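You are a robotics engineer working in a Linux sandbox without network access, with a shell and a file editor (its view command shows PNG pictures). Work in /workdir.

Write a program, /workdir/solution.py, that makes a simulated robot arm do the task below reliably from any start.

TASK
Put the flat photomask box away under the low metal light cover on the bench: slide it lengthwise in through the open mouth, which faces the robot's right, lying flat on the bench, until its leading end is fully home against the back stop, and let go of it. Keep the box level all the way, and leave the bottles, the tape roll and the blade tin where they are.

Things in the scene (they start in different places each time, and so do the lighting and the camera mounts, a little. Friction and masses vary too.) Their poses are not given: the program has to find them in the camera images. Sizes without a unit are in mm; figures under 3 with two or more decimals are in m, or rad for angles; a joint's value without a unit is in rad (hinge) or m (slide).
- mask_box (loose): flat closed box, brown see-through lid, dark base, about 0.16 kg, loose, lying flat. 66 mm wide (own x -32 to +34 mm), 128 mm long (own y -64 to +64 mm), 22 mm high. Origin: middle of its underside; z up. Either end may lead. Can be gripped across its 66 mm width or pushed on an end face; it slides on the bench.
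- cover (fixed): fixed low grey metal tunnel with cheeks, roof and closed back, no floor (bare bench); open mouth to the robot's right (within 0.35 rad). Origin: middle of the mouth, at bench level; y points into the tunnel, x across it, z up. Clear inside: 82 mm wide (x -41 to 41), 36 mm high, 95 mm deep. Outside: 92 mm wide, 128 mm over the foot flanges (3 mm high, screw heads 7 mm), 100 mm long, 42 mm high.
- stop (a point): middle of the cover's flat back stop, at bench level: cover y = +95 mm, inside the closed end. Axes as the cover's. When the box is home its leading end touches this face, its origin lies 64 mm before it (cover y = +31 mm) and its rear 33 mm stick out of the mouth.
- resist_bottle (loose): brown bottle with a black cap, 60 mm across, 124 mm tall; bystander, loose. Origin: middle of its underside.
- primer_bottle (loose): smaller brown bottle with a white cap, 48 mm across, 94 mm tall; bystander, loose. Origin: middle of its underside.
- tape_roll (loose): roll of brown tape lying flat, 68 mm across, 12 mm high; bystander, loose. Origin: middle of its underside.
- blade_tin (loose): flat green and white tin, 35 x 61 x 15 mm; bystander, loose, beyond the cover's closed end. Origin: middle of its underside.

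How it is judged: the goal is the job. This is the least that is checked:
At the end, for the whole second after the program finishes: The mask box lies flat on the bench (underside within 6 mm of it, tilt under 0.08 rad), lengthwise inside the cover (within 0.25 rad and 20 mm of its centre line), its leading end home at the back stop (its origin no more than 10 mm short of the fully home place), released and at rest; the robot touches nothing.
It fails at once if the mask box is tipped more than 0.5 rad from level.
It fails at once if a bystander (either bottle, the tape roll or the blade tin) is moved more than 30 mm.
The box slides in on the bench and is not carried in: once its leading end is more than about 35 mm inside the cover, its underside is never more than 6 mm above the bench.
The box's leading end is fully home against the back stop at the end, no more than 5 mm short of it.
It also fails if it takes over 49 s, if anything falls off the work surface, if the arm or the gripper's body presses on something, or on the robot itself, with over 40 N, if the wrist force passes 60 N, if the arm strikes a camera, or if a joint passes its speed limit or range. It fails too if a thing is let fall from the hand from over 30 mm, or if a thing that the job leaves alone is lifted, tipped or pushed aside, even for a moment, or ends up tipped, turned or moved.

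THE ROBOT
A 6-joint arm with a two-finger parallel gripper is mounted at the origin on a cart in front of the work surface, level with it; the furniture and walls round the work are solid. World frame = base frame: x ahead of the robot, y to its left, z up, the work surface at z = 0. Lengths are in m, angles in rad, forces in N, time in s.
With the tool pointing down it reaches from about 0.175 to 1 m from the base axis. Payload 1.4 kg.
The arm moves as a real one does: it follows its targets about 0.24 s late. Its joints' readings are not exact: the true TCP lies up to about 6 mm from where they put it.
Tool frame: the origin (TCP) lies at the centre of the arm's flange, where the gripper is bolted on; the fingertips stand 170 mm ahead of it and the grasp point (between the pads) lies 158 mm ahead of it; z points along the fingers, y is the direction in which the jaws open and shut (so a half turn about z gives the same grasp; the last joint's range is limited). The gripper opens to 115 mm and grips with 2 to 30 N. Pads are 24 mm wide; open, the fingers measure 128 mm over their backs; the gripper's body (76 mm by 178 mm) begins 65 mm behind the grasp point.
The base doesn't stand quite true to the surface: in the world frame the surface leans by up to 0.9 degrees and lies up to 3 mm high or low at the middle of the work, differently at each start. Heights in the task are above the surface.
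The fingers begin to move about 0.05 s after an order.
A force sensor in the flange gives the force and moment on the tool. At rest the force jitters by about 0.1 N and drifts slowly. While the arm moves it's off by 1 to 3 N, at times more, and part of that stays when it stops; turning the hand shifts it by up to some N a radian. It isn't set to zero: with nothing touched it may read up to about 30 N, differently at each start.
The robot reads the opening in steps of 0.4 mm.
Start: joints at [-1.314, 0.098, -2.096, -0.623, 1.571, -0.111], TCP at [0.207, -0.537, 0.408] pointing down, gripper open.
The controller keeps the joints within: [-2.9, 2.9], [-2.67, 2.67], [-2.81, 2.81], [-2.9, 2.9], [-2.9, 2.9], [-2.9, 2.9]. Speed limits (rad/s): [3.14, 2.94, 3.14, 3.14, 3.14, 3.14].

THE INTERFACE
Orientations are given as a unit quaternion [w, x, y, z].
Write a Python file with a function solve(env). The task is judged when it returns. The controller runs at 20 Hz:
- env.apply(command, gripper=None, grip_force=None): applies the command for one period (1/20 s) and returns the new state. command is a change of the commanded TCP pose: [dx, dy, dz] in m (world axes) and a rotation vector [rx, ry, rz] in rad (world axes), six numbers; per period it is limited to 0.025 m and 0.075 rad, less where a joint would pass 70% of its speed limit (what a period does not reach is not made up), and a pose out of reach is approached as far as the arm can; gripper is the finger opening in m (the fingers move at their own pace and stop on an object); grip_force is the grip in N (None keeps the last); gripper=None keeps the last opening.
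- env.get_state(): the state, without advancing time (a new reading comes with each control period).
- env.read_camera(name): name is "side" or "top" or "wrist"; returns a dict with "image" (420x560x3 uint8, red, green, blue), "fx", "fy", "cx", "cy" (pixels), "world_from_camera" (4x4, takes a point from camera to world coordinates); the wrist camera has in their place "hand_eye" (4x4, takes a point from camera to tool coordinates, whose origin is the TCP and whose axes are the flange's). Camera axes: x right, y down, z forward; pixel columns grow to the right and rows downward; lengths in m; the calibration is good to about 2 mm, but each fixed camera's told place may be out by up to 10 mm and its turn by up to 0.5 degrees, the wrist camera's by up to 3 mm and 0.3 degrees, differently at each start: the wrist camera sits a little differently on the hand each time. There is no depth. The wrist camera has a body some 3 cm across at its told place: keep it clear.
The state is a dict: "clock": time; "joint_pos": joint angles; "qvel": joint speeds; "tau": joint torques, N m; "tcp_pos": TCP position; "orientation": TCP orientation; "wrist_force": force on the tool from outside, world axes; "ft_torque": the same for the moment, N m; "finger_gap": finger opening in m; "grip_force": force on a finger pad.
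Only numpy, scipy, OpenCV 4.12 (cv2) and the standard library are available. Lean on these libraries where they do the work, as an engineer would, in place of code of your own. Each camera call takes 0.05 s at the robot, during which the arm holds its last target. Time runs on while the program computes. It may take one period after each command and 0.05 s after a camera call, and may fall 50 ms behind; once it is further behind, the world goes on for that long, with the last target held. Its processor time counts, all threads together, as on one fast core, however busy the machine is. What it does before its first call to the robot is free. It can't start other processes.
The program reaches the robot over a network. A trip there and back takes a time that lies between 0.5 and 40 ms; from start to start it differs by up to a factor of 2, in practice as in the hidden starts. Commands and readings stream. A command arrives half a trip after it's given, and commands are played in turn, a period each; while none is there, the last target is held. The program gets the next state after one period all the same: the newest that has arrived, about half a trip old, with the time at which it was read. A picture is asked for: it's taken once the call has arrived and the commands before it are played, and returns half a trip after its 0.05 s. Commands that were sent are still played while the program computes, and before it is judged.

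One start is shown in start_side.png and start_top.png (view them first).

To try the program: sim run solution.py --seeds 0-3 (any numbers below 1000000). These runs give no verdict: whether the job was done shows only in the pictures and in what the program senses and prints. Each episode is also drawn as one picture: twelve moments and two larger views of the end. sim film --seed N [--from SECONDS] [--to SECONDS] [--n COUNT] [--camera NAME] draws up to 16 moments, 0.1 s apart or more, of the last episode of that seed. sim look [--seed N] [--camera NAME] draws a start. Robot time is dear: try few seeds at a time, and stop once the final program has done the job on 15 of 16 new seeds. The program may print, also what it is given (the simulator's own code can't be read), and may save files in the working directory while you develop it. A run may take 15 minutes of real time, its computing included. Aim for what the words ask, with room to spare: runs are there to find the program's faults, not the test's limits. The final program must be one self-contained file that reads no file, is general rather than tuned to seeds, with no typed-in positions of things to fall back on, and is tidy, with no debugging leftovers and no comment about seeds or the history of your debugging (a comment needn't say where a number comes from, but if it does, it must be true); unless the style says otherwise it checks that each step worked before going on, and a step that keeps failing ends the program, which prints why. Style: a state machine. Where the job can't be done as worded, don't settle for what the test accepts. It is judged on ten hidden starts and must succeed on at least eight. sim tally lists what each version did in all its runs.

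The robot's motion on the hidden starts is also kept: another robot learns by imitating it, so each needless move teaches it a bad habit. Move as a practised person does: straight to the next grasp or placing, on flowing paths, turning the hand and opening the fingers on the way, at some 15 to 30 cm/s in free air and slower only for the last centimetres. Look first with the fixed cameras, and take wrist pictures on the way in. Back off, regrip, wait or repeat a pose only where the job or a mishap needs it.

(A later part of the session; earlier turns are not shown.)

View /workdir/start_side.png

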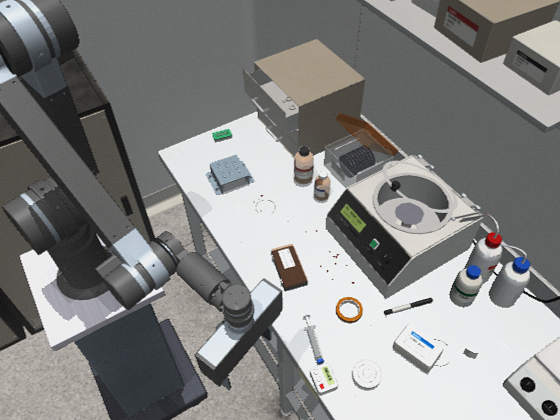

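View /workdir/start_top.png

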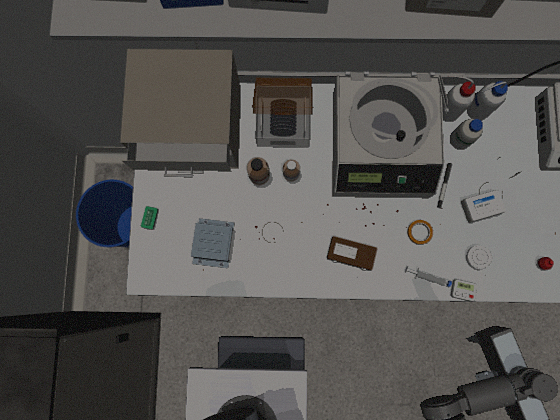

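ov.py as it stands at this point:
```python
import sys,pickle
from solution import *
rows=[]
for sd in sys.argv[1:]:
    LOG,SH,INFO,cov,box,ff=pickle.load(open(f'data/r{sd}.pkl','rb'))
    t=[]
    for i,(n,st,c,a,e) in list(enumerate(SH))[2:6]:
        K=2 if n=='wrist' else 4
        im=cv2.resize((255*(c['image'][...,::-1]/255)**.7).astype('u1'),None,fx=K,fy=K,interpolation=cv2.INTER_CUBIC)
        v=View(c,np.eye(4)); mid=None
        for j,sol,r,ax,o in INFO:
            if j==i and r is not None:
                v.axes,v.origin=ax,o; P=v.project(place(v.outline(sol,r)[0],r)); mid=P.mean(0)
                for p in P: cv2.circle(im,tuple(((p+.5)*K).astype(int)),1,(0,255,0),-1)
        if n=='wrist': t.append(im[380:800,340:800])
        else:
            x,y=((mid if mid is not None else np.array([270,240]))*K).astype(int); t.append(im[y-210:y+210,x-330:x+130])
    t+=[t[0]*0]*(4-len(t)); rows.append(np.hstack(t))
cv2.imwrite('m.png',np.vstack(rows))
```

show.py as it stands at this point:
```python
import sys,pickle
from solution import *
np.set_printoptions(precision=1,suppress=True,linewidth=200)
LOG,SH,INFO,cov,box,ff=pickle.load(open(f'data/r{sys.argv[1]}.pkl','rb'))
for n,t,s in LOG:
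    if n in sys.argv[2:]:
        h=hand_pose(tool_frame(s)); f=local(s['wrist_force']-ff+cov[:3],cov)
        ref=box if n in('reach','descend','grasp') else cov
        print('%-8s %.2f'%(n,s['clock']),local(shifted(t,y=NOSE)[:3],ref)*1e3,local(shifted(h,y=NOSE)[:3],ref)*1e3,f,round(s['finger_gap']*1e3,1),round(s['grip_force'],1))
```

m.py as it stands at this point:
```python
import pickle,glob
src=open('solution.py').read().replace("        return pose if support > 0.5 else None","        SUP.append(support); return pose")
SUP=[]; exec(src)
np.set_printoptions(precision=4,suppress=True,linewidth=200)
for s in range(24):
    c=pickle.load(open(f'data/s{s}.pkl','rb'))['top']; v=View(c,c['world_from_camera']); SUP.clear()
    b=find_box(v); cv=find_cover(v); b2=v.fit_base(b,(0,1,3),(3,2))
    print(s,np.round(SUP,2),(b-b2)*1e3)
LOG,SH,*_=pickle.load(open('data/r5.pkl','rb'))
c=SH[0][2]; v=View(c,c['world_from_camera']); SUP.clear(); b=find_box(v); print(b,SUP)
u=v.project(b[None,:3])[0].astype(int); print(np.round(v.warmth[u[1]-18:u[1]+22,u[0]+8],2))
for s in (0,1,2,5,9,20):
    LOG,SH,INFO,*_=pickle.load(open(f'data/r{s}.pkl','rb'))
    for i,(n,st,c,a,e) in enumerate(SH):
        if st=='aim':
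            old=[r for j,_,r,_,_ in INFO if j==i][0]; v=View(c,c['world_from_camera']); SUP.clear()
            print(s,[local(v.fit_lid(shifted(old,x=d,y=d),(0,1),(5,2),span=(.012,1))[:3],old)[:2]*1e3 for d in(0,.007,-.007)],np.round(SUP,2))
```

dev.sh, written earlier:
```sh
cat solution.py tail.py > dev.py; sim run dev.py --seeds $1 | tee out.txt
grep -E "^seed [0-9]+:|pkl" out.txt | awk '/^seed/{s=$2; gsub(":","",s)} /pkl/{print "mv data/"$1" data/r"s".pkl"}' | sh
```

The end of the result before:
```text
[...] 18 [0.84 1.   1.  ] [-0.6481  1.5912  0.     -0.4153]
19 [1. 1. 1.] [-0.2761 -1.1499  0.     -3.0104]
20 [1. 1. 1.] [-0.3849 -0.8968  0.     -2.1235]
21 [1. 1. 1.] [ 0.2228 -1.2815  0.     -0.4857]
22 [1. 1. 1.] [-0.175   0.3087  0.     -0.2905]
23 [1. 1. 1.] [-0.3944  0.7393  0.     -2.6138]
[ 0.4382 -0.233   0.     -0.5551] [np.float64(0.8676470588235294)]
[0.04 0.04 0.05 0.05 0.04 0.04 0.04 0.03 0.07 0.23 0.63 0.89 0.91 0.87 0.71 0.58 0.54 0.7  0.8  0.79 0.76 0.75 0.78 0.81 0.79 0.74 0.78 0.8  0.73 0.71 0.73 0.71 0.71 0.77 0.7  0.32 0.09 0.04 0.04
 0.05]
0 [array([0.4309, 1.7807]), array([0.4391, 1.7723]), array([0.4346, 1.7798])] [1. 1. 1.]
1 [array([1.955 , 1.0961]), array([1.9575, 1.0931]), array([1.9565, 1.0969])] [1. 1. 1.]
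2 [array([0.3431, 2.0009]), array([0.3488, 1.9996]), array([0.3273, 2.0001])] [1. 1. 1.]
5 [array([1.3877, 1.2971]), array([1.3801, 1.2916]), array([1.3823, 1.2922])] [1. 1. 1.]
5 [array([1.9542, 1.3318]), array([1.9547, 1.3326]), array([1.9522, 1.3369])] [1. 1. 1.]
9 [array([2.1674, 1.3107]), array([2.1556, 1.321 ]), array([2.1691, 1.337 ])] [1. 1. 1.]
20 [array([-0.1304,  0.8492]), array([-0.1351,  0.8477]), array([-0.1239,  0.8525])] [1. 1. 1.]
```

```bash
cd /workdir; for s in 9 14 13 16; do sh dev.sh $s | grep -v -e fit -e pkl -e "1 run" -e printed; done; python3 ov.py 9 14 13 16; python3 show.py 9 slide | awk 'NR%3==0'; sim film --seed 9 --from 4 --to 9.5 --n 12 --camera top
```

View /workdir/m.png

```text
seed 9: ran (11.56 s)
  peaks (forces smoothed over 0.04 s; joint_speed as a share of its limit): {'wrist_N': 12.5, 'joint_speed': 0.34}
    the box lies -0.4 mm from home (- is short) and +1.4 mm off the centre line
    survey 0.00, reach 0.10, descend 2.90, grasp 3.95, carry 4.25, aim 5.60, set_down 5.65, slide 6.60, release 9.25, verify 10.10
    shift [-0.0098 -0.0065  0.0006  0.    ] slant -0.2 cam [-0.0006 -0.0017  0.0004] depth 0.09848289081791177
       finger-mouth 11.7 tip height 12.0
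seed 9 drawn, picture: /workdir/pics/film_34_9.png
seed 14: ran (11.26 s)
  peaks (forces smoothed over 0.04 s; joint_speed as a share of its limit): {'wrist_N': 9.14, 'joint_speed': 0.17}
    the box lies -0.7 mm from home (- is short) and +1.0 mm off the centre line
    survey 0.00, reach 0.10, descend 2.55, grasp 3.60, carry 3.90, aim 5.45, set_down 5.51, slide 6.41, release 8.96, verify 9.81
    shift [ 0.0056 -0.0131  0.      0.    ] slant -0.0 cam [ 0.0008 -0.0012  0.0002] depth 0.0982849637619466
       finger-mouth 12.4 tip height 12.8
seed 14 drawn, picture: /workdir/pics/film_35_14.png
seed 13: ran (11.06 s)
  peaks (forces smoothed over 0.04 s; joint_speed as a share of its limit): {'wrist_N': 9.58, 'joint_speed': 0.34}
    the box lies +0.5 mm from home (- is short) and +1.0 mm off the centre line
    survey 0.00, reach 0.10, descend 2.60, grasp 3.60, carry 3.90, aim 5.35, set_down 5.40, slide 6.25, release 8.75, verify 9.60
    shift [-0.0063 -0.0077  0.0018  0.    ] slant -0.0 cam [-0.0004 -0.002   0.0009] depth 0.0976849637619466
       finger-mouth 9.5 tip height 10.3
seed 13 drawn, picture: /workdir/pics/film_36_13.png
seed 16: ran (11.55 s)
  peaks (forces smoothed over 0.04 s; joint_speed as a share of its limit): {'wrist_N': 8.29, 'joint_speed': 0.29}
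    the box lies -0.3 mm from home (- is short) and -2.8 mm off the centre line
    survey 0.00, reach 0.10, descend 2.20, grasp 3.25, carry 3.55, aim 5.55, set_down 5.60, slide 6.65, release 9.25, verify 10.10
    shift [0.0065 0.0051 0.0054 0.    ] slant -0.0 cam [0.001  0.0001 0.0014] depth 0.09888496376194661
       finger-mouth 11.6 tip height 12.4
seed 16 drawn, picture: /workdir/pics/film_37_16.png
slide    6.75 [ -0.  -19.6  19.6] [  1.2 -24.1  20.4] [-1.7 -0.9  9.2] 66.0 10.0
slide    6.90 [  0.  -12.1  19.8] [  1.1 -22.3  20.5] [-0.3 -1.4  3.4] 66.0 10.0
slide    7.05 [-0.  -0.6 19.8] [  0.2 -16.2  20.5] [-0.5 -1.5  3.6] 66.0 10.0
slide    7.20 [ 1.  11.4 19.7] [-0.3 -6.3 20.5] [-0.4 -1.9  1.8] 66.0 10.0
slide    7.35 [ 1.6 23.4 19.7] [ 0.1  5.3 20.5] [-1.1 -0.8  1.3] 66.0 10.0
slide    7.50 [ 1.9 35.4 19.6] [ 0.6 17.2 20.5] [-1.4 -1.  -0.2] 66.0 10.0
slide    7.65 [ 1.7 47.4 19.5] [ 1.5 28.8 21. ] [-1.1 -0.6 -0. ] 66.0 10.0
slide    7.80 [ 1.2 59.4 19.3] [ 2.1 40.5 21.3] [-0.3  0.2 -1. ] 66.0 10.0
slide    7.95 [ 0.4 70.3 19.1] [ 1.7 52.5 20.8] [-0.1 -0.1 -0.4] 66.0 10.0
slide    8.10 [ 0.  78.9 19. ] [ 1.  63.8 20.6] [-0.7 -0.3 -0.1] 66.0 10.0
slide    8.25 [ 0.  85.1 18.8] [ 0.7 73.2 20.4] [ 0.3 -0.5  0.9] 66.0 10.0
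slide    8.40 [ 0.  88.8 18.7] [ 0.6 80.5 20.2] [-0.2  0.3 -0.1] 66.0 10.0
slide    8.55 [-0.  90.7 18.6] [ 0.2 85.5 19.9] [-0.6 -0.9  2.2] 66.0 10.0
slide    8.70 [-0.  92.5 18.6] [ 0.3 88.3 19.9] [-0.5 -0.2  2.5] 66.0 10.0
slide    8.85 [ 0.  94.3 18.6] [ 0.4 90.3 19.8] [ 0.1 -0.9  3.8] 66.0 10.0
slide    9.00 [ 0.  96.1 18.6] [ 0.3 92.3 19.8] [ 0.  -0.8  3.5] 66.0 10.0
slide    9.15 [-0.  97.9 18.6] [ 0.1 94.3 19.8] [-0.1 -0.8  3.4] 66.0 10.0
picture: /workdir/pics/part_0_9.png
```

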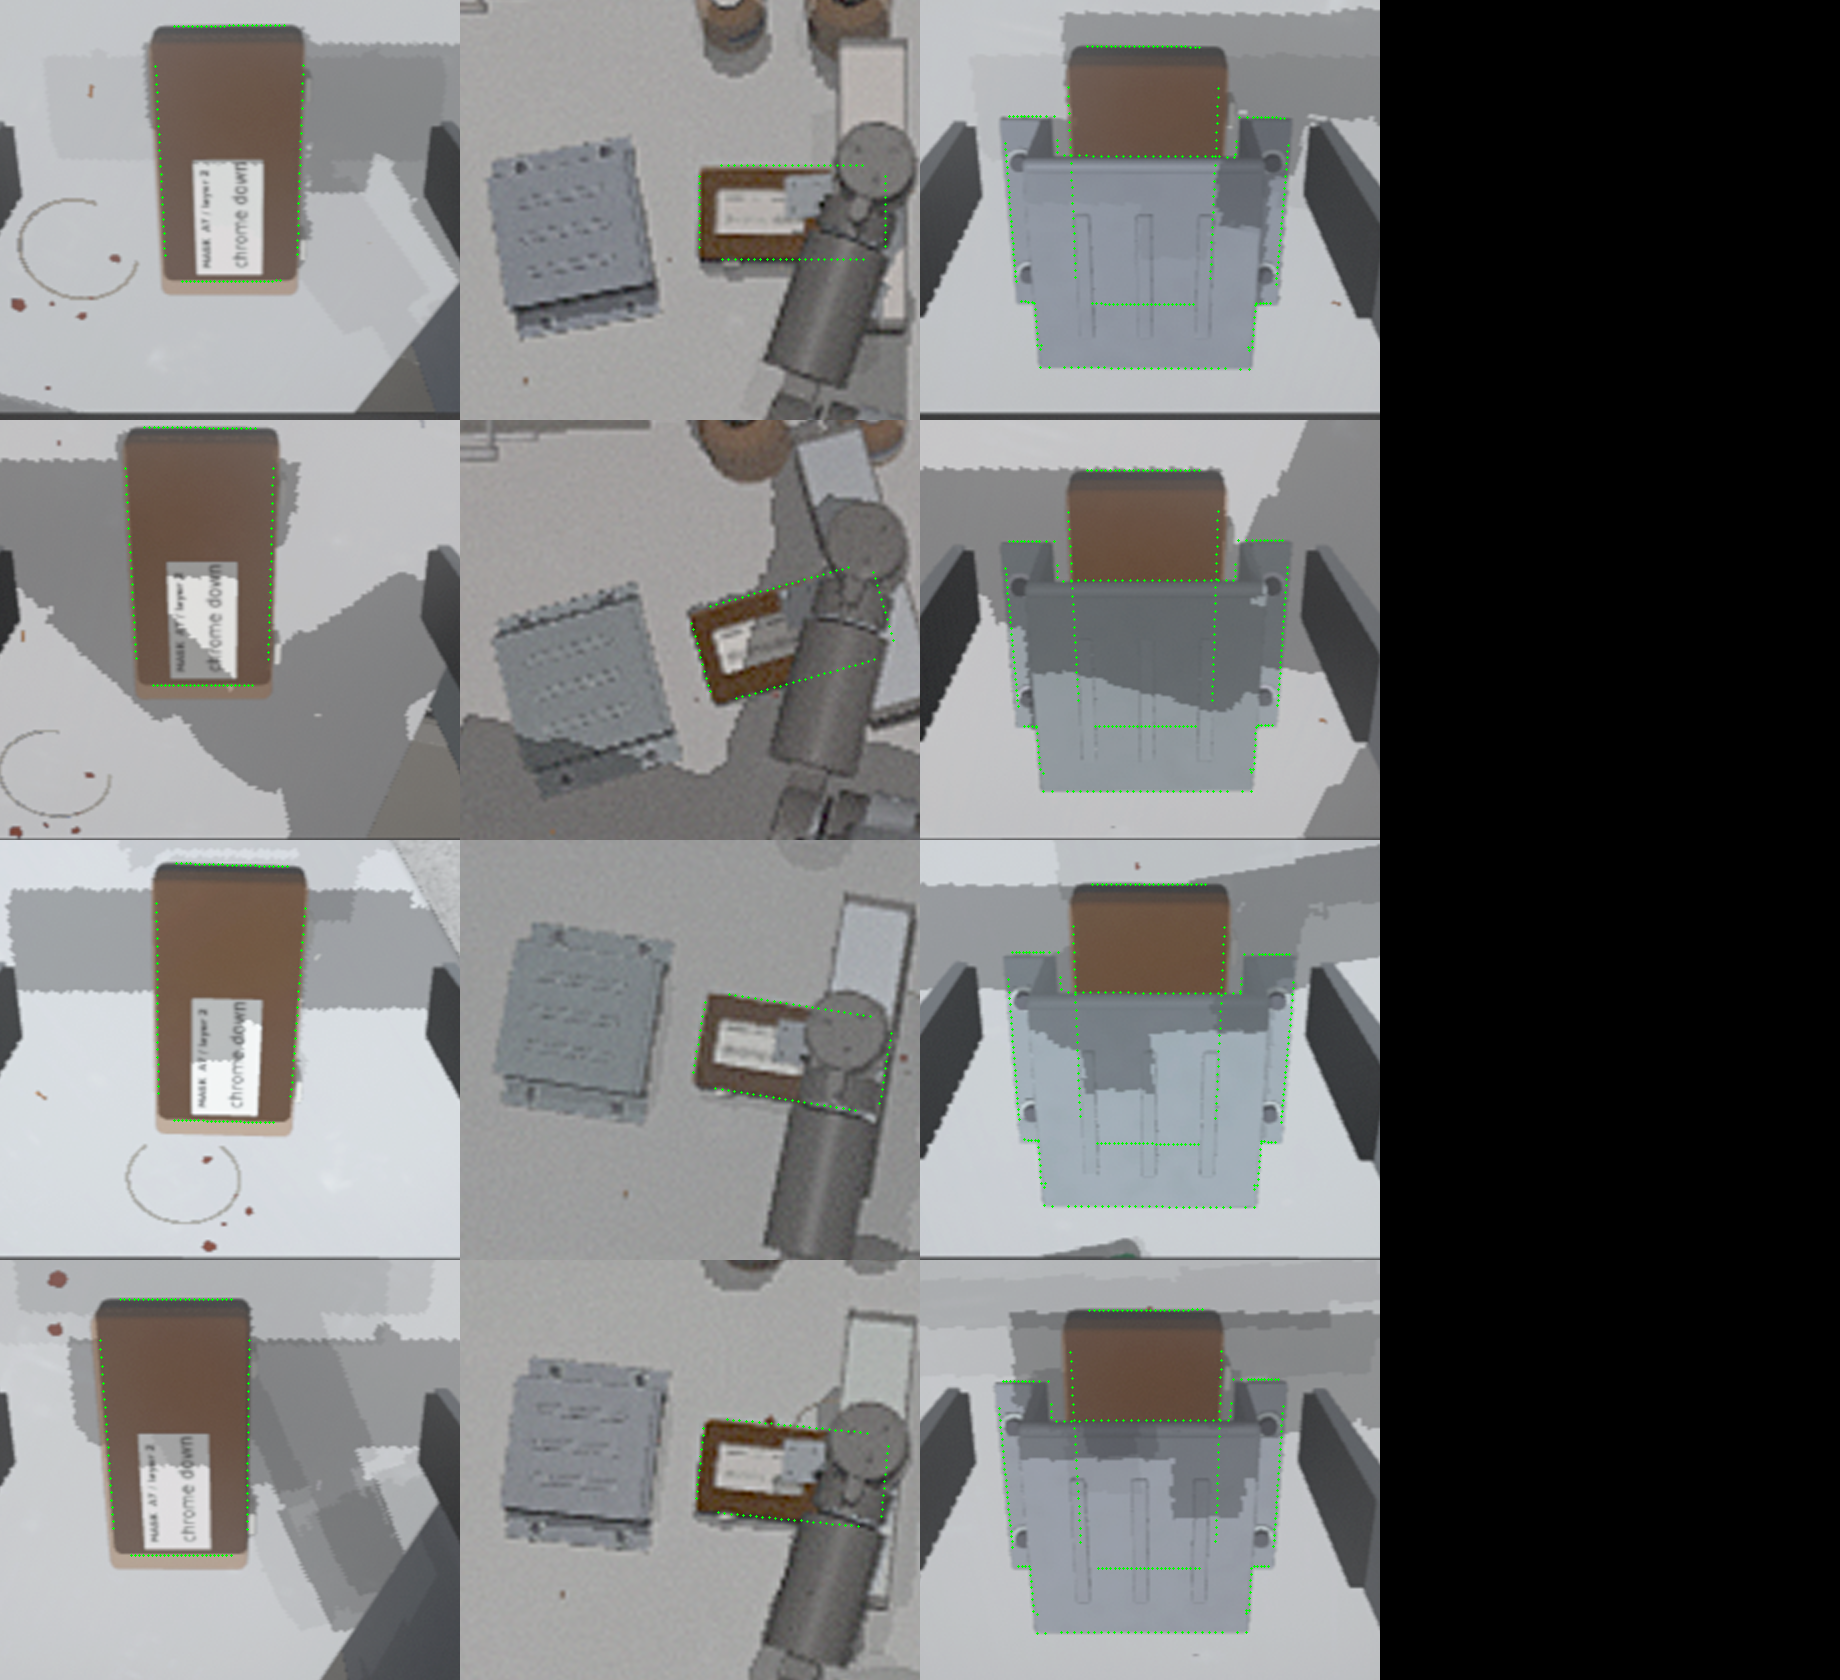

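View /workdir/pics/part_0_9.png

```bash
cd /workdir; sed -n '1,60p;/^class Job/,$p' solution.py; awk 'length>120' solution.py
```

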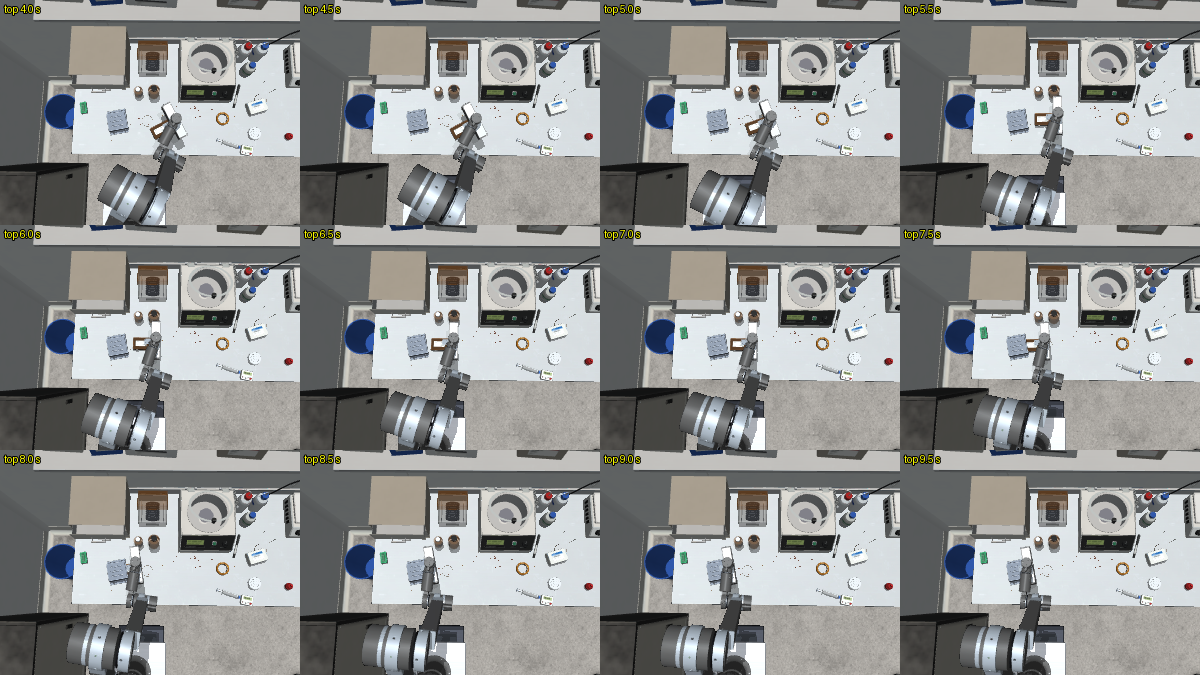

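```text
"""Slide the photomask box under the light cover.

The box is gripped once, across its rear end (the part that stays outside the cover), carried just
above the bench to the mouth, set down, and slid in until the force sensor feels the back stop.

A pose is [x, y, z, yaw] in the world frame. The hand's pose is that of its grasp point; it always
points down, its own y runs along the box, and the wrist camera rides behind it.
"""
import cv2
import numpy as np
from scipy.optimize import least_squares
from scipy.spatial.transform import Rotation

PERIOD = 0.05
LAG_PERIODS = 5             # the arm follows its targets this late
GRASP_POINT = 0.158         # ahead of the flange
HAND_HALF_SIZE = np.array([0.089, 0.038])

BOX_WIDTH, BOX_LENGTH = 0.066, 0.128
COVER_DEPTH = 0.095
GRIP_BACK = 0.052           # pads behind the box's middle: 9 mm short of the mouth when it is home
GRIP_HEIGHT = 0.019         # fingertips 7 mm above the bench
NOSE = GRIP_BACK + BOX_LENGTH / 2

VIEW_HEIGHT = 0.11          # from here the wrist camera sees the whole box between the fingers
CARRY_HEIGHT = 0.016
STAND_OFF = 0.028           # from the box's nose to the mouth at the end of the carry
BOTTLE_ROOM = 0.02          # wanted between the hand's body and a bottle
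TRAVEL_SPEED, SLIDE_SPEED, TOUCH_SPEED = 0.18, 0.08, 0.012
SLIDE_ACCEL = 0.2

WIDE_GAP, OPEN_GAP = 0.115, 0.092
FIRM_GRIP, LIGHT_GRIP = 30.0, 10.0      # the light grip lets the box settle on the bench and slip if blocked
BENCH_FORCE, STOP_FORCE, FINGER_FORCE, BLOCKED_FORCE = 3.0, 3.0, 7.0, 9.0
PRESS_GAIN = 1.5e-5         # m of rise per period for each N too much on the bench
HOME_TOLERANCE = 0.003
MAX_RETRIES = 2
LAST_RETRY_TIME = 36.0

WORK_ZONE = np.array([[0.3, -0.55, 0], [0.75, -0.55, 0], [0.75, 0.35, 0], [0.3, 0.35, 0]])


def cuboid(xs, ys, zs):
    return np.array([[x, y, z] for x in xs for y in ys for z in zs], float)


# Shapes as the cameras see them, each a list of convex solids in its own frame.
BOX_LID = [cuboid((-0.032, 0.032), (-0.064, 0.064), (0.010, 0.022))]
BOX_BASE = [cuboid((-0.032, 0.032), (-0.064, 0.064), (0, 0.010))]
COVER = [cuboid((-0.046, 0.046), (0, 0.1), (0.036, 0.042)), cuboid((-0.046, 0.046), (0.095, 0.1), (0, 0.042))]
COVER += [cuboid((s * 0.041, s * 0.046), (0, 0.1), (0, 0.042)) for s in (-1, 1)]
COVER += [cuboid((s * 0.046, s * 0.064), (0, 0.1), (0, 0.003)) for s in (-1, 1)]
OPEN_PADS = [cuboid((-0.010, 0.012), (s * 0.0575, s * 0.0605), (0.1216, 0.1666)) for s in (-1, 1)]


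class Failure(Exception):
    """The job cannot go on; the message says why."""


# ---------------------------------------------------------------- geometry
class Job:
    """The state machine: each state is a method that returns the next state, or None when the job is done."""

    def __init__(self, env):
        self.arm = Arm(env)
        self.retries = {}
        self.box = None             # in the arm's frame
        self.cover_from_top = None  # as the top camera sees it
        self.top_shift = None       # from what the top camera sees to the arm's frame
        self.slant = 0.0
        self.depth = None           # of the box's nose in the cover, once it has been brought there
        self.free_force = None      # the sensor's reading with the box held clear of the bench

    @property
    def cover(self):
        return self.cover_from_top + self.top_shift

    @property
    def stand_off(self):
        return STAND_OFF + BOX_WIDTH / 2 * abs(self.slant)

    def run(self):
        state = self.survey
        while state is not None:
            state = state()

    def retry(self, state, reason):
        self.retries[state] = self.retries.get(state, 0) + 1
        if self.retries[state] > MAX_RETRIES or self.arm.state["clock"] > LAST_RETRY_TIME:
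            raise Failure(reason)
        print(f"{reason}; trying again")
        return state

    def survey(self):
        """Find the box, the cover and the bottles with the top camera."""
        view, _ = self.arm.look("top")
        self.box = find_box(view)
        self.cover_from_top = find_cover(view)
        if self.box is None or self.cover_from_top is None:
            return self.retry(self.survey, f"the top camera does not show the {'box' if self.box is None else 'cover'}")
        self.top_shift = np.zeros(4)
        self.slant = entry_slant(self.cover, find_obstacles(view, self.box))
        self.arm.calibrate_wrist_camera()
        return self.reach

    def reach(self):
        """Swing in over the box's rear end and find it with the wrist camera as the descent begins."""
        arm = self.arm
        arm.travel(shifted(self.box, y=-GRIP_BACK, z=VIEW_HEIGHT))
        arm.play(until_left=0.25)
        arm.glide(grip_pose(self.box) + up(0.04), 0.9)
        arm.play(until_left=0.65)
        view, _ = arm.look("wrist")
        box = find_box_near(view, self.box)
        if box is None or abs(box[2]) > 0.02:
            return self.retry(self.reach, "the wrist camera does not show the box")
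        self.top_shift[:2] += box[:2] - self.box[:2]
        self.top_shift[2] = box[2]
        self.box = box
        return self.descend

    def descend(self):
        """Bring the pads down on either side of the box's rear end."""
        arm = self.arm
        arm.gap = OPEN_GAP
        rest, goal = arm.recent_force(), grip_pose(self.box)
        arm.glide_level(goal, 0.5)
        arm.glide(goal, 0.9)

        def touched():
            return arm.forces[-1][2] - rest[2] > FINGER_FORCE

        arm.wait_for(lambda: touched() or arm.arrived(0.004), 1.6)
        if touched():
            arm.halt(2 * LAG_PERIODS)
            return self.retry(self.let_go_and_rise, "the fingers touched something on the way down")
        return self.grasp

    def grasp(self):
        """Close on the box, firmly enough to hold it level by its end."""
        arm = self.arm
        arm.gap, arm.grip = 0.0, FIRM_GRIP
        arm.wait_for(lambda: arm.state["grip_force"] > 0.8 * FIRM_GRIP and self.holding(), 1.2)
        if not self.holding():
            return self.retry(self.let_go_and_rise, "the fingers did not close on the box")
        return self.carry if self.depth is None else self.slide

    def holding(self):
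        return abs(self.arm.state["finger_gap"] - BOX_WIDTH) < 0.003 and self.arm.state["grip_force"] > 3.0

    def let_go_and_rise(self):
        """After a mishap, go back up to where the wrist camera can look again."""
        arm = self.arm
        arm.gap = WIDE_GAP
        arm.wait_for(lambda: arm.state["finger_gap"] > OPEN_GAP, 0.6)
        arm.travel(arm.goal + up(self.box[2] + VIEW_HEIGHT - arm.goal[2]))
        arm.play(until_left=0.2)
        return self.reach if self.depth is None else self.verify

    def carry(self):
        """Carry the box, level and just clear of the bench, to the front of the mouth."""
        arm = self.arm
        self.depth = -self.stand_off
        arm.glide(arm.goal + up(CARRY_HEIGHT), 0.35)
        arm.play(until_left=0.15)
        arm.travel(entry_pose(self.cover, self.depth, self.slant) + up(CARRY_HEIGHT))
        arm.play(until_left=0.3)
        arm.glide(arm.goal - up(CARRY_HEIGHT / 2), 0.55)
        arm.play(until_left=0.05)
        if not self.holding():
            raise Failure("the box slipped out of the fingers")
        return self.aim

    def aim(self):
        """See the held box's nose and the cover in one picture, which cancels the camera's and the arm's errors."""
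        view, hand = self.arm.look("top")
        held = held_box(hand)
        seen = view.fit_lid(held - self.top_shift, (0, 1), (5, 2), span=(0.012, 1))
        if seen is None:
            print("the top camera does not show the held box; aiming from where the box was picked up")
        else:
            self.top_shift[:2] = held[:2] - seen[:2]
        return self.set_down

    def set_down(self):
        """Line the box up with the mouth while lowering it until the bench carries it."""
        arm = self.arm
        self.free_force = arm.recent_force()
        self.depth += 0.012
        goal = entry_pose(self.cover, self.depth, self.slant)
        arm.glide_level(goal, 0.45)
        while arm.forces[-1][2] - self.free_force[2] < BENCH_FORCE:
            if arm.target[2] < goal[2] - 0.015:
                raise Failure("the bench was not felt under the box")
            arm.step(up(-TOUCH_SPEED * PERIOD))
        arm.step(up(arm.trail[-LAG_PERIODS - 1][2] - arm.target[2]))
        arm.play()
        return self.slide

    def slide(self):
        """Slide the box in, pressed lightly on the bench, and creep the last millimetres onto the stop."""
        arm = self.arm
        arm.grip = LIGHT_GRIP
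        inward = np.array([-np.sin(self.cover[3]), np.cos(self.cover[3]), 0])
        creep_from = COVER_DEPTH - 0.006
        rest, speed, depths = arm.recent_force(), 0.0, [self.depth] * LAG_PERIODS
        while self.depth < COVER_DEPTH + 0.008:
            braking = np.sqrt(TOUCH_SPEED ** 2 + SLIDE_ACCEL * max(creep_from - self.depth, 0))
            speed = min(speed + SLIDE_ACCEL * PERIOD, SLIDE_SPEED, braking)
            self.depth += speed * PERIOD
            depths.append(self.depth)
            nudge = entry_pose(self.cover, self.depth, self.slant) - arm.target
            nudge[2] = PRESS_GAIN * np.clip(arm.forces[-1][2] - self.free_force[2] - BENCH_FORCE, -5, 10)
            arm.step(nudge)
            near_stop = depths[-LAG_PERIODS - 1] > COVER_DEPTH - 0.009
            blocked = (rest - arm.forces[-1]) @ inward > BLOCKED_FORCE
            if near_stop and (blocked or (arm.recent_force() - arm.forces[-1]) @ inward > STOP_FORCE):
                arm.halt(LAG_PERIODS - 2)
                break
            if blocked:
                arm.halt(LAG_PERIODS)
                self.depth = depths[-LAG_PERIODS - 1]
                return self.retry(self.back_out, "the box was blocked before the back stop")
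        return self.release

    def back_out(self):
        """Draw the box out the way it went in and leave it there: it may have shifted in the fingers."""
        arm = self.arm
        for depth in np.arange(self.depth, -self.stand_off, -SLIDE_SPEED / 2 * PERIOD):
            arm.step((entry_pose(self.cover, depth, self.slant) - arm.target) * [1, 1, 0, 1])
        arm.wait_for(lambda: arm.arrived(0.003), 0.5)
        self.box, self.depth = held_box(arm.pose), None
        return self.let_go_and_rise

    def release(self):
        """Open the fingers and lift the hand clear."""
        arm = self.arm
        arm.gap = OPEN_GAP
        if not arm.wait_for(lambda: arm.state["finger_gap"] > BOX_WIDTH + 0.006, 1.0):
            raise Failure("the fingers did not open")
        arm.glide(shifted(arm.goal, y=-0.01, z=VIEW_HEIGHT - GRIP_HEIGHT), 0.7)
        arm.play()
        return self.verify

    def verify(self):
        """Measure the box's rear end against the mouth in one wrist picture."""
        arm = self.arm
        arm.wait_for(lambda: arm.arrived(0.01), 0.8)
        view, _ = arm.look("wrist")
        cover = view.fit_cover(self.cover, (0, 1, 2, 3), (7, 3, 2))
        box = None
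        if cover is not None:
            home = shifted(cover, y=COVER_DEPTH - BOX_LENGTH / 2)
            box = view.fit_base(home, (0, 1), (14, 5, 2), span=(-1, -0.035))
        if box is None:
            return self.retry(self.verify, "the wrist camera does not show the box's end at the mouth")
        side, along, _ = local(box[:3], home)
        print(f"the box lies {1000 * along:+.1f} mm from home (- is short) and {1000 * side:+.1f} mm off the centre line")
        if -along < HOME_TOLERANCE:
            return None
        self.top_shift[:2] = cover[:2] - self.cover_from_top[:2]
        self.box, self.depth = box, COVER_DEPTH + along
        return self.retry(self.descend, "the box is not home")


def solve(env):
    try:
        Job(env).run()
    except Failure as reason:
        print(f"stopped: {reason}")
                    points = solid[i] + np.linspace(0.12, 0.88, min(int(length / 2), 25))[:, None] * (solid[j] - solid[i])
        print(f"the box lies {1000 * along:+.1f} mm from home (- is short) and {1000 * side:+.1f} mm off the centre line")
```

```bash
cd /workdir; python3 - <<'E'
s=open('solution.py').read()
def r(a,b):
    global s
    assert a in s,a
    s=s.replace(a,b)
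r("BENCH_FORCE, STOP_FORCE, FINGER_FORCE, BLOCKED_FORCE = 3.0, 3.0, 7.0, 9.0\n","""FINGER_FORCE = 7.0          # upward, on the empty fingers: they have hit something
LANDED_FORCE = 4.5          # upward: the box is down on the bench
BENCH_FORCE = 3.0           # upward, kept up while sliding; includes the box's weight
STOP_FORCE = 3.0            # sudden rise against the slide near its end: the back stop
BLOCKED_FORCE = 9.0         # against the slide, far more than friction
""")
r("self.free_force[2] < BENCH_FORCE","self.free_force[2] < LANDED_FORCE")
r("See the held box's nose and the cover in one picture, which cancels the camera's and the arm's errors.","See the held box with the camera that saw the cover, which cancels the camera's and the arm's errors.")
r('''                    points = solid[i] + np.linspace(0.12, 0.88, min(int(length / 2), 25))[:, None] * (solid[j] - solid[i])
''','''                    shares = np.linspace(0.12, 0.88, min(int(length / 2), 25))
                    points = solid[i] + np.outer(shares, solid[j] - solid[i])
''')
r("mm from home (- is short) and {1000 * side:+.1f} mm off the centre line","mm from home (- is short), {1000 * side:+.1f} mm off centre")
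r("WORK_ZONE =","# The part of the bench that is searched.\nWORK_ZONE =")
open('solution.py','w').write(s)
E
cat > m.py <<'E'
from solution import *
g=np.random.default_rng(0); U=g.uniform; R=[]
a=np.linspace(0,6.28,40); C=np.c_[np.cos(a),np.sin(a),0*a]
for i in range(2000):
    cov=np.array([U(.47,.535),U(.035,.125),0,U(-.35,.35)]); box=np.array([U(.43,.5),U(-.3,-.125),0,U(-.6,.6)])
    rs=g.permutation([.03,.024]); cs=[np.array([U(.668,.70),y+U(-.015,.015),0]) for y in(0,-.1)]
    true=np.vstack([c+r*C for c,r in zip(cs,rs)]); seen=np.vstack([c+(r-.005)*C for c,r in zip(cs,rs)])
    sl=entry_slant(cov,seen); e=entry_pose(cov,-STAND_OFF-.033*abs(sl),sl); g0=grip_pose(box)
    H=[g0+u*(e-g0) for u in np.linspace(0,1,15)]+[entry_pose(cov,d,sl) for d in np.arange(-.03,.096,.008)]
    cl=[(abs(local(true,h)[:,:2])-HAND_HALF_SIZE).max(1).min() for h in H]
    R.append((min(cl[:15]),min(cl[15:]),sl))
R=np.array(R); print(np.percentile(R[:,:2],[0,.5,2,5],axis=0),(R[:,2]<0).mean(),(R[:,:2].min(1)<.003).mean())
E
python3 m.py; sim run solution.py --seeds 1000-1007
```

```text
[[0.00756184 0.00054851]
 [0.01149839 0.00955475]
 [0.01675589 0.0160141 ]
 [0.01811293 0.01774042]] 0.1005 0.001
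seed 1000: ran (11.86 s)
  peaks (forces smoothed over 0.04 s; joint_speed as a share of its limit): {'wrist_N': 11.54, 'joint_speed': 0.3}
  printed:
    the box lies -0.4 mm from home (- is short), +0.9 mm off centre
seed 1001: ran (10.96 s)
  peaks (forces smoothed over 0.04 s; joint_speed as a share of its limit): {'wrist_N': 11.53, 'joint_speed': 0.35}
  printed:
    the box lies +1.0 mm from home (- is short), -0.2 mm off centre
seed 1002: ran (11.05 s)
  peaks (forces smoothed over 0.04 s; joint_speed as a share of its limit): {'wrist_N': 9.01, 'joint_speed': 0.33}
  printed:
    the box lies +0.9 mm from home (- is short), -0.3 mm off centre
seed 1003: ran (11.01 s)
  peaks (forces smoothed over 0.04 s; joint_speed as a share of its limit): {'wrist_N': 11.38, 'joint_speed': 0.2}
  printed:
    the box lies +0.1 mm from home (- is short), +0.7 mm off centre
seed 1004: ran (10.96 s)
  peaks (forces smoothed over 0.04 s; joint_speed as a share of its limit): {'wrist_N': 16.16, 'joint_speed': 0.21}
  printed:
    the box lies +1.5 mm from home (- is short), -1.8 mm off centre
seed 1005: ran (11.1 s)
  peaks (forces smoothed over 0.04 s; joint_speed as a share of its limit): {'wrist_N': 10.11, 'joint_speed': 0.23}
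  printed:
    the box lies +1.1 mm from home (- is short), -0.8 mm off centre
seed 1006: ran (11.16 s)
  peaks (forces smoothed over 0.04 s; joint_speed as a share of its limit): {'wrist_N': 10.71, 'joint_speed': 0.26}
  printed:
    the box lies +1.2 mm from home (- is short), +0.4 mm off centre
seed 1007: ran (11.3 s)
  peaks (forces smoothed over 0.04 s; joint_speed as a share of its limit): {'wrist_N': 14.68, 'joint_speed': 0.29}
  printed:
    the box lies +0.6 mm from home (- is short), -0.8 mm off centre
seed 1000 drawn, picture: /workdir/pics/film_45_1000.png
seed 1001 drawn, picture: /workdir/pics/film_45_1001.png
seed 1002 drawn, picture: /workdir/pics/film_45_1002.png
seed 1003 drawn, picture: /workdir/pics/film_45_1003.png
seed 1004 drawn, picture: /workdir/pics/film_45_1004.png
seed 1005 drawn, picture: /workdir/pics/film_45_1005.png
seed 1006 drawn, picture: /workdir/pics/film_45_1006.png
seed 1007 drawn, picture: /workdir/pics/film_45_1007.png
8 run
```

```bash
cd /workdir; sim run solution.py --seeds 1008-1015 | grep -v drawn; sim tally | tail -4; cat > m.py <<'E'
import cv2,numpy as np,glob
t=[]
for s in range(1000,1016):
    im=cv2.imread(glob.glob(f'pics/film_*_{s}.png')[0])
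    a=cv2.resize(im[30:170,70:210],(220,220),interpolation=cv2.INTER_CUBIC); b=cv2.resize(im[480:620,970:1110],(220,220),interpolation=cv2.INTER_CUBIC)
    t.append(np.hstack([a,b,im[870:1090,190:410]]))
cv2.imwrite('m.png',np.vstack([np.hstack(t[i:i+2]) for i in range(0,16,2)]))
E
python3 m.py
```

View /workdir/m.png

```text
seed 1008: ran (11.66 s)
  peaks (forces smoothed over 0.04 s; joint_speed as a share of its limit): {'wrist_N': 9.94, 'joint_speed': 0.33}
  printed:
    the box lies +0.8 mm from home (- is short), -2.3 mm off centre
seed 1009: ran (11.01 s)
  peaks (forces smoothed over 0.04 s; joint_speed as a share of its limit): {'wrist_N': 11.92, 'joint_speed': 0.22}
  printed:
    the box lies +1.4 mm from home (- is short), -0.6 mm off centre
seed 1010: ran (11.16 s)
  peaks (forces smoothed over 0.04 s; joint_speed as a share of its limit): {'wrist_N': 10.18, 'joint_speed': 0.21}
  printed:
    the box lies +0.5 mm from home (- is short), -0.1 mm off centre
seed 1011: ran (11.55 s)
  peaks (forces smoothed over 0.04 s; joint_speed as a share of its limit): {'wrist_N': 12.68, 'joint_speed': 0.38}
  printed:
    the box lies -0.4 mm from home (- is short), -0.2 mm off centre
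seed 1012: ran (11.61 s)
  peaks (forces smoothed over 0.04 s; joint_speed as a share of its limit): {'wrist_N': 9.59, 'joint_speed': 0.31}
  printed:
    the box lies -0.3 mm from home (- is short), +1.7 mm off centre
seed 1013: ran (11.06 s)
  peaks (forces smoothed over 0.04 s; joint_speed as a share of its limit): {'wrist_N': 13.16, 'joint_speed': 0.2}
  printed:
    the box lies +0.9 mm from home (- is short), +0.6 mm off centre
seed 1014: ran (11.51 s)
  peaks (forces smoothed over 0.04 s; joint_speed as a share of its limit): {'wrist_N': 9.4, 'joint_speed': 0.18}
  printed:
    the box lies +0.1 mm from home (- is short), -2.6 mm off centre
seed 1015: ran (11.16 s)
  peaks (forces smoothed over 0.04 s; joint_speed as a share of its limit): {'wrist_N': 13.25, 'joint_speed': 0.31}
  printed:
    the box lies +0.8 mm from home (- is short), -0.2 mm off centre
8 run
version 5, dev.py: 4 runs, on seeds 0-2,20; peak wrist force 13 N, highest fall 0 mm, largest shift of a thing to be left alone 0 mm
version 6, dev.py: 1 runs, on seeds 5; peak wrist force 18 N, highest fall 0 mm, largest shift of a thing to be left alone 0 mm
version 7, dev.py: 4 runs, on seeds 9,13-14,16; peak wrist force 12 N, highest fall 0 mm, largest shift of a thing to be left alone 0 mm
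version 8, solution.py as it stands: 16 runs, on seeds 1000-1015; peak wrist force 16 N, highest fall 0 mm, largest shift of a thing to be left alone 0 mm
```

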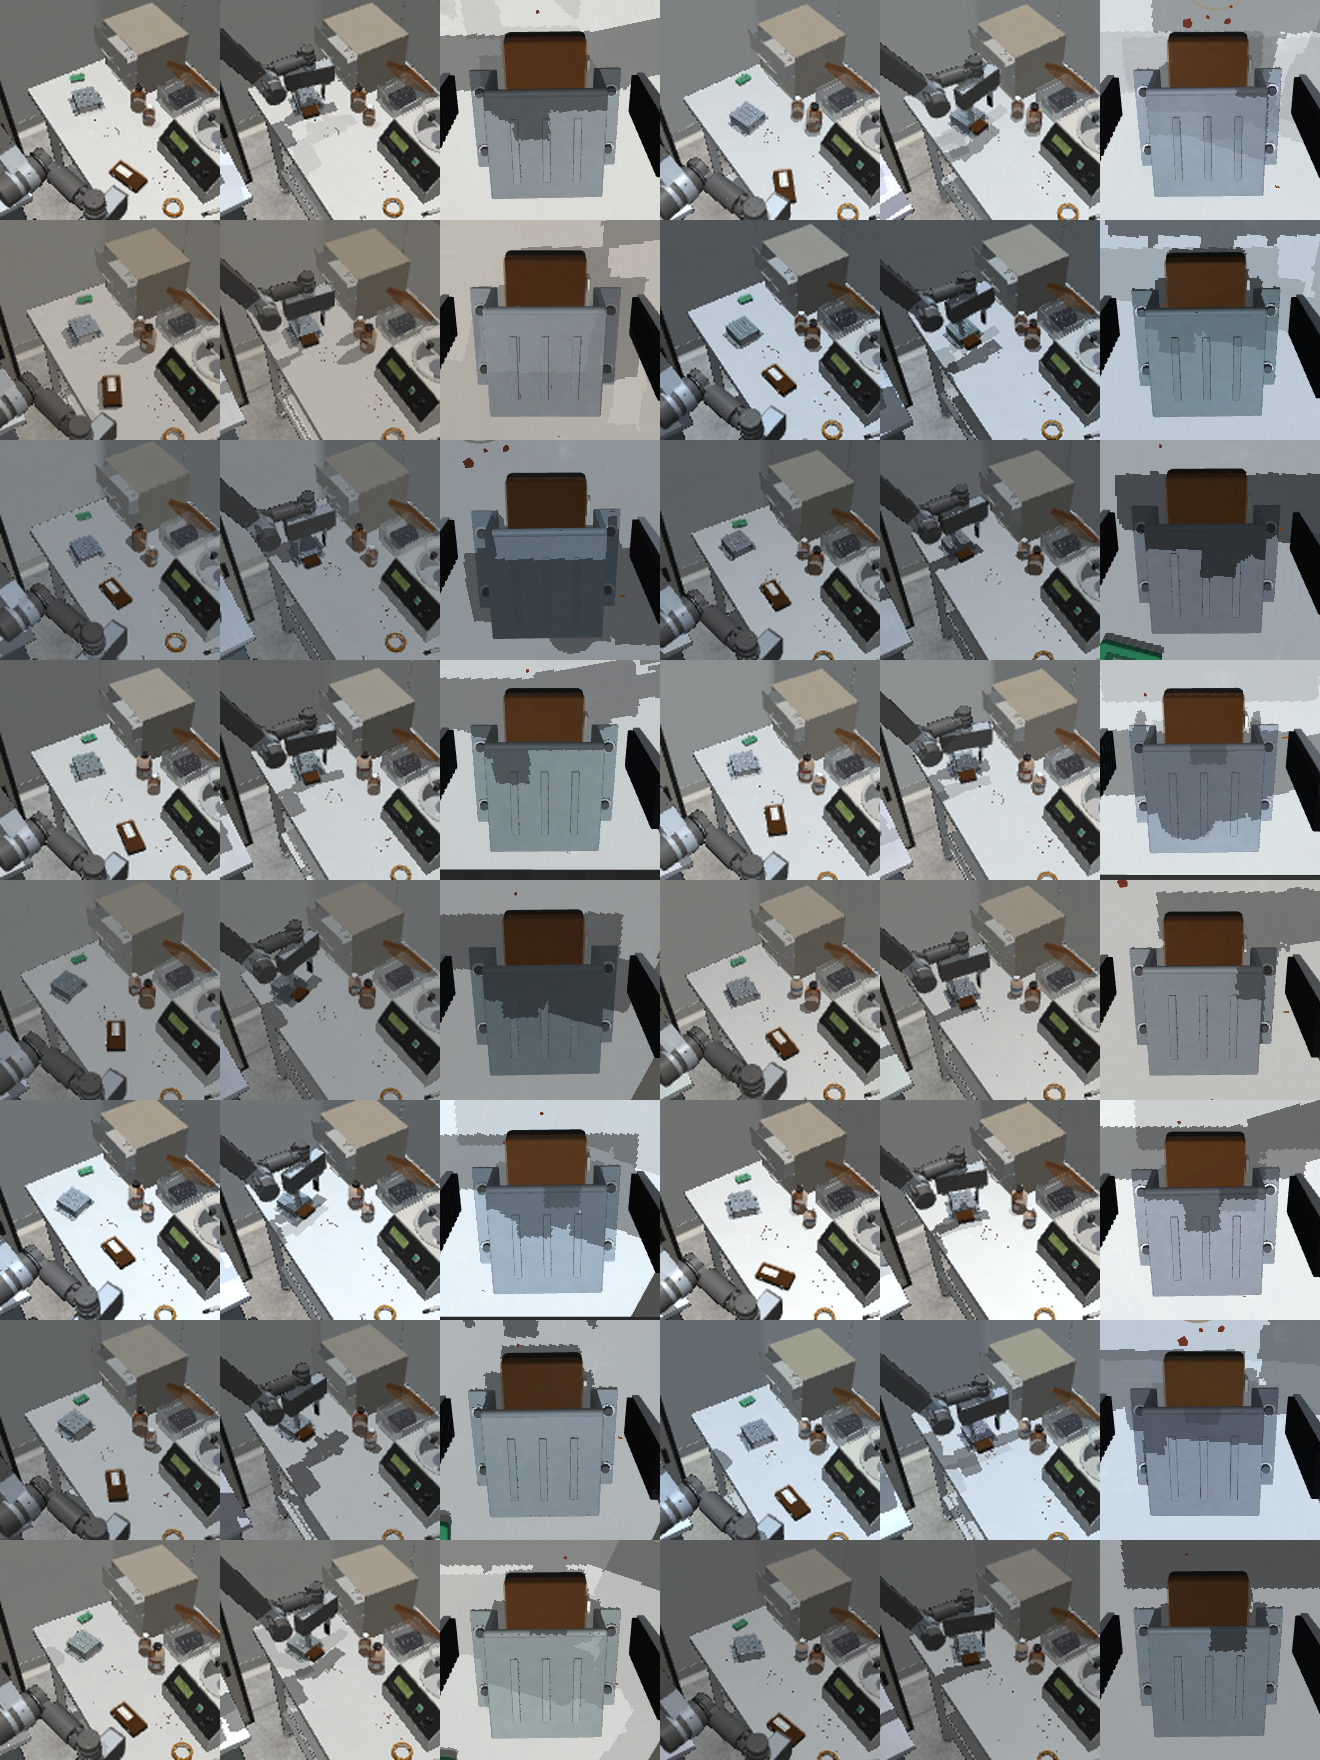

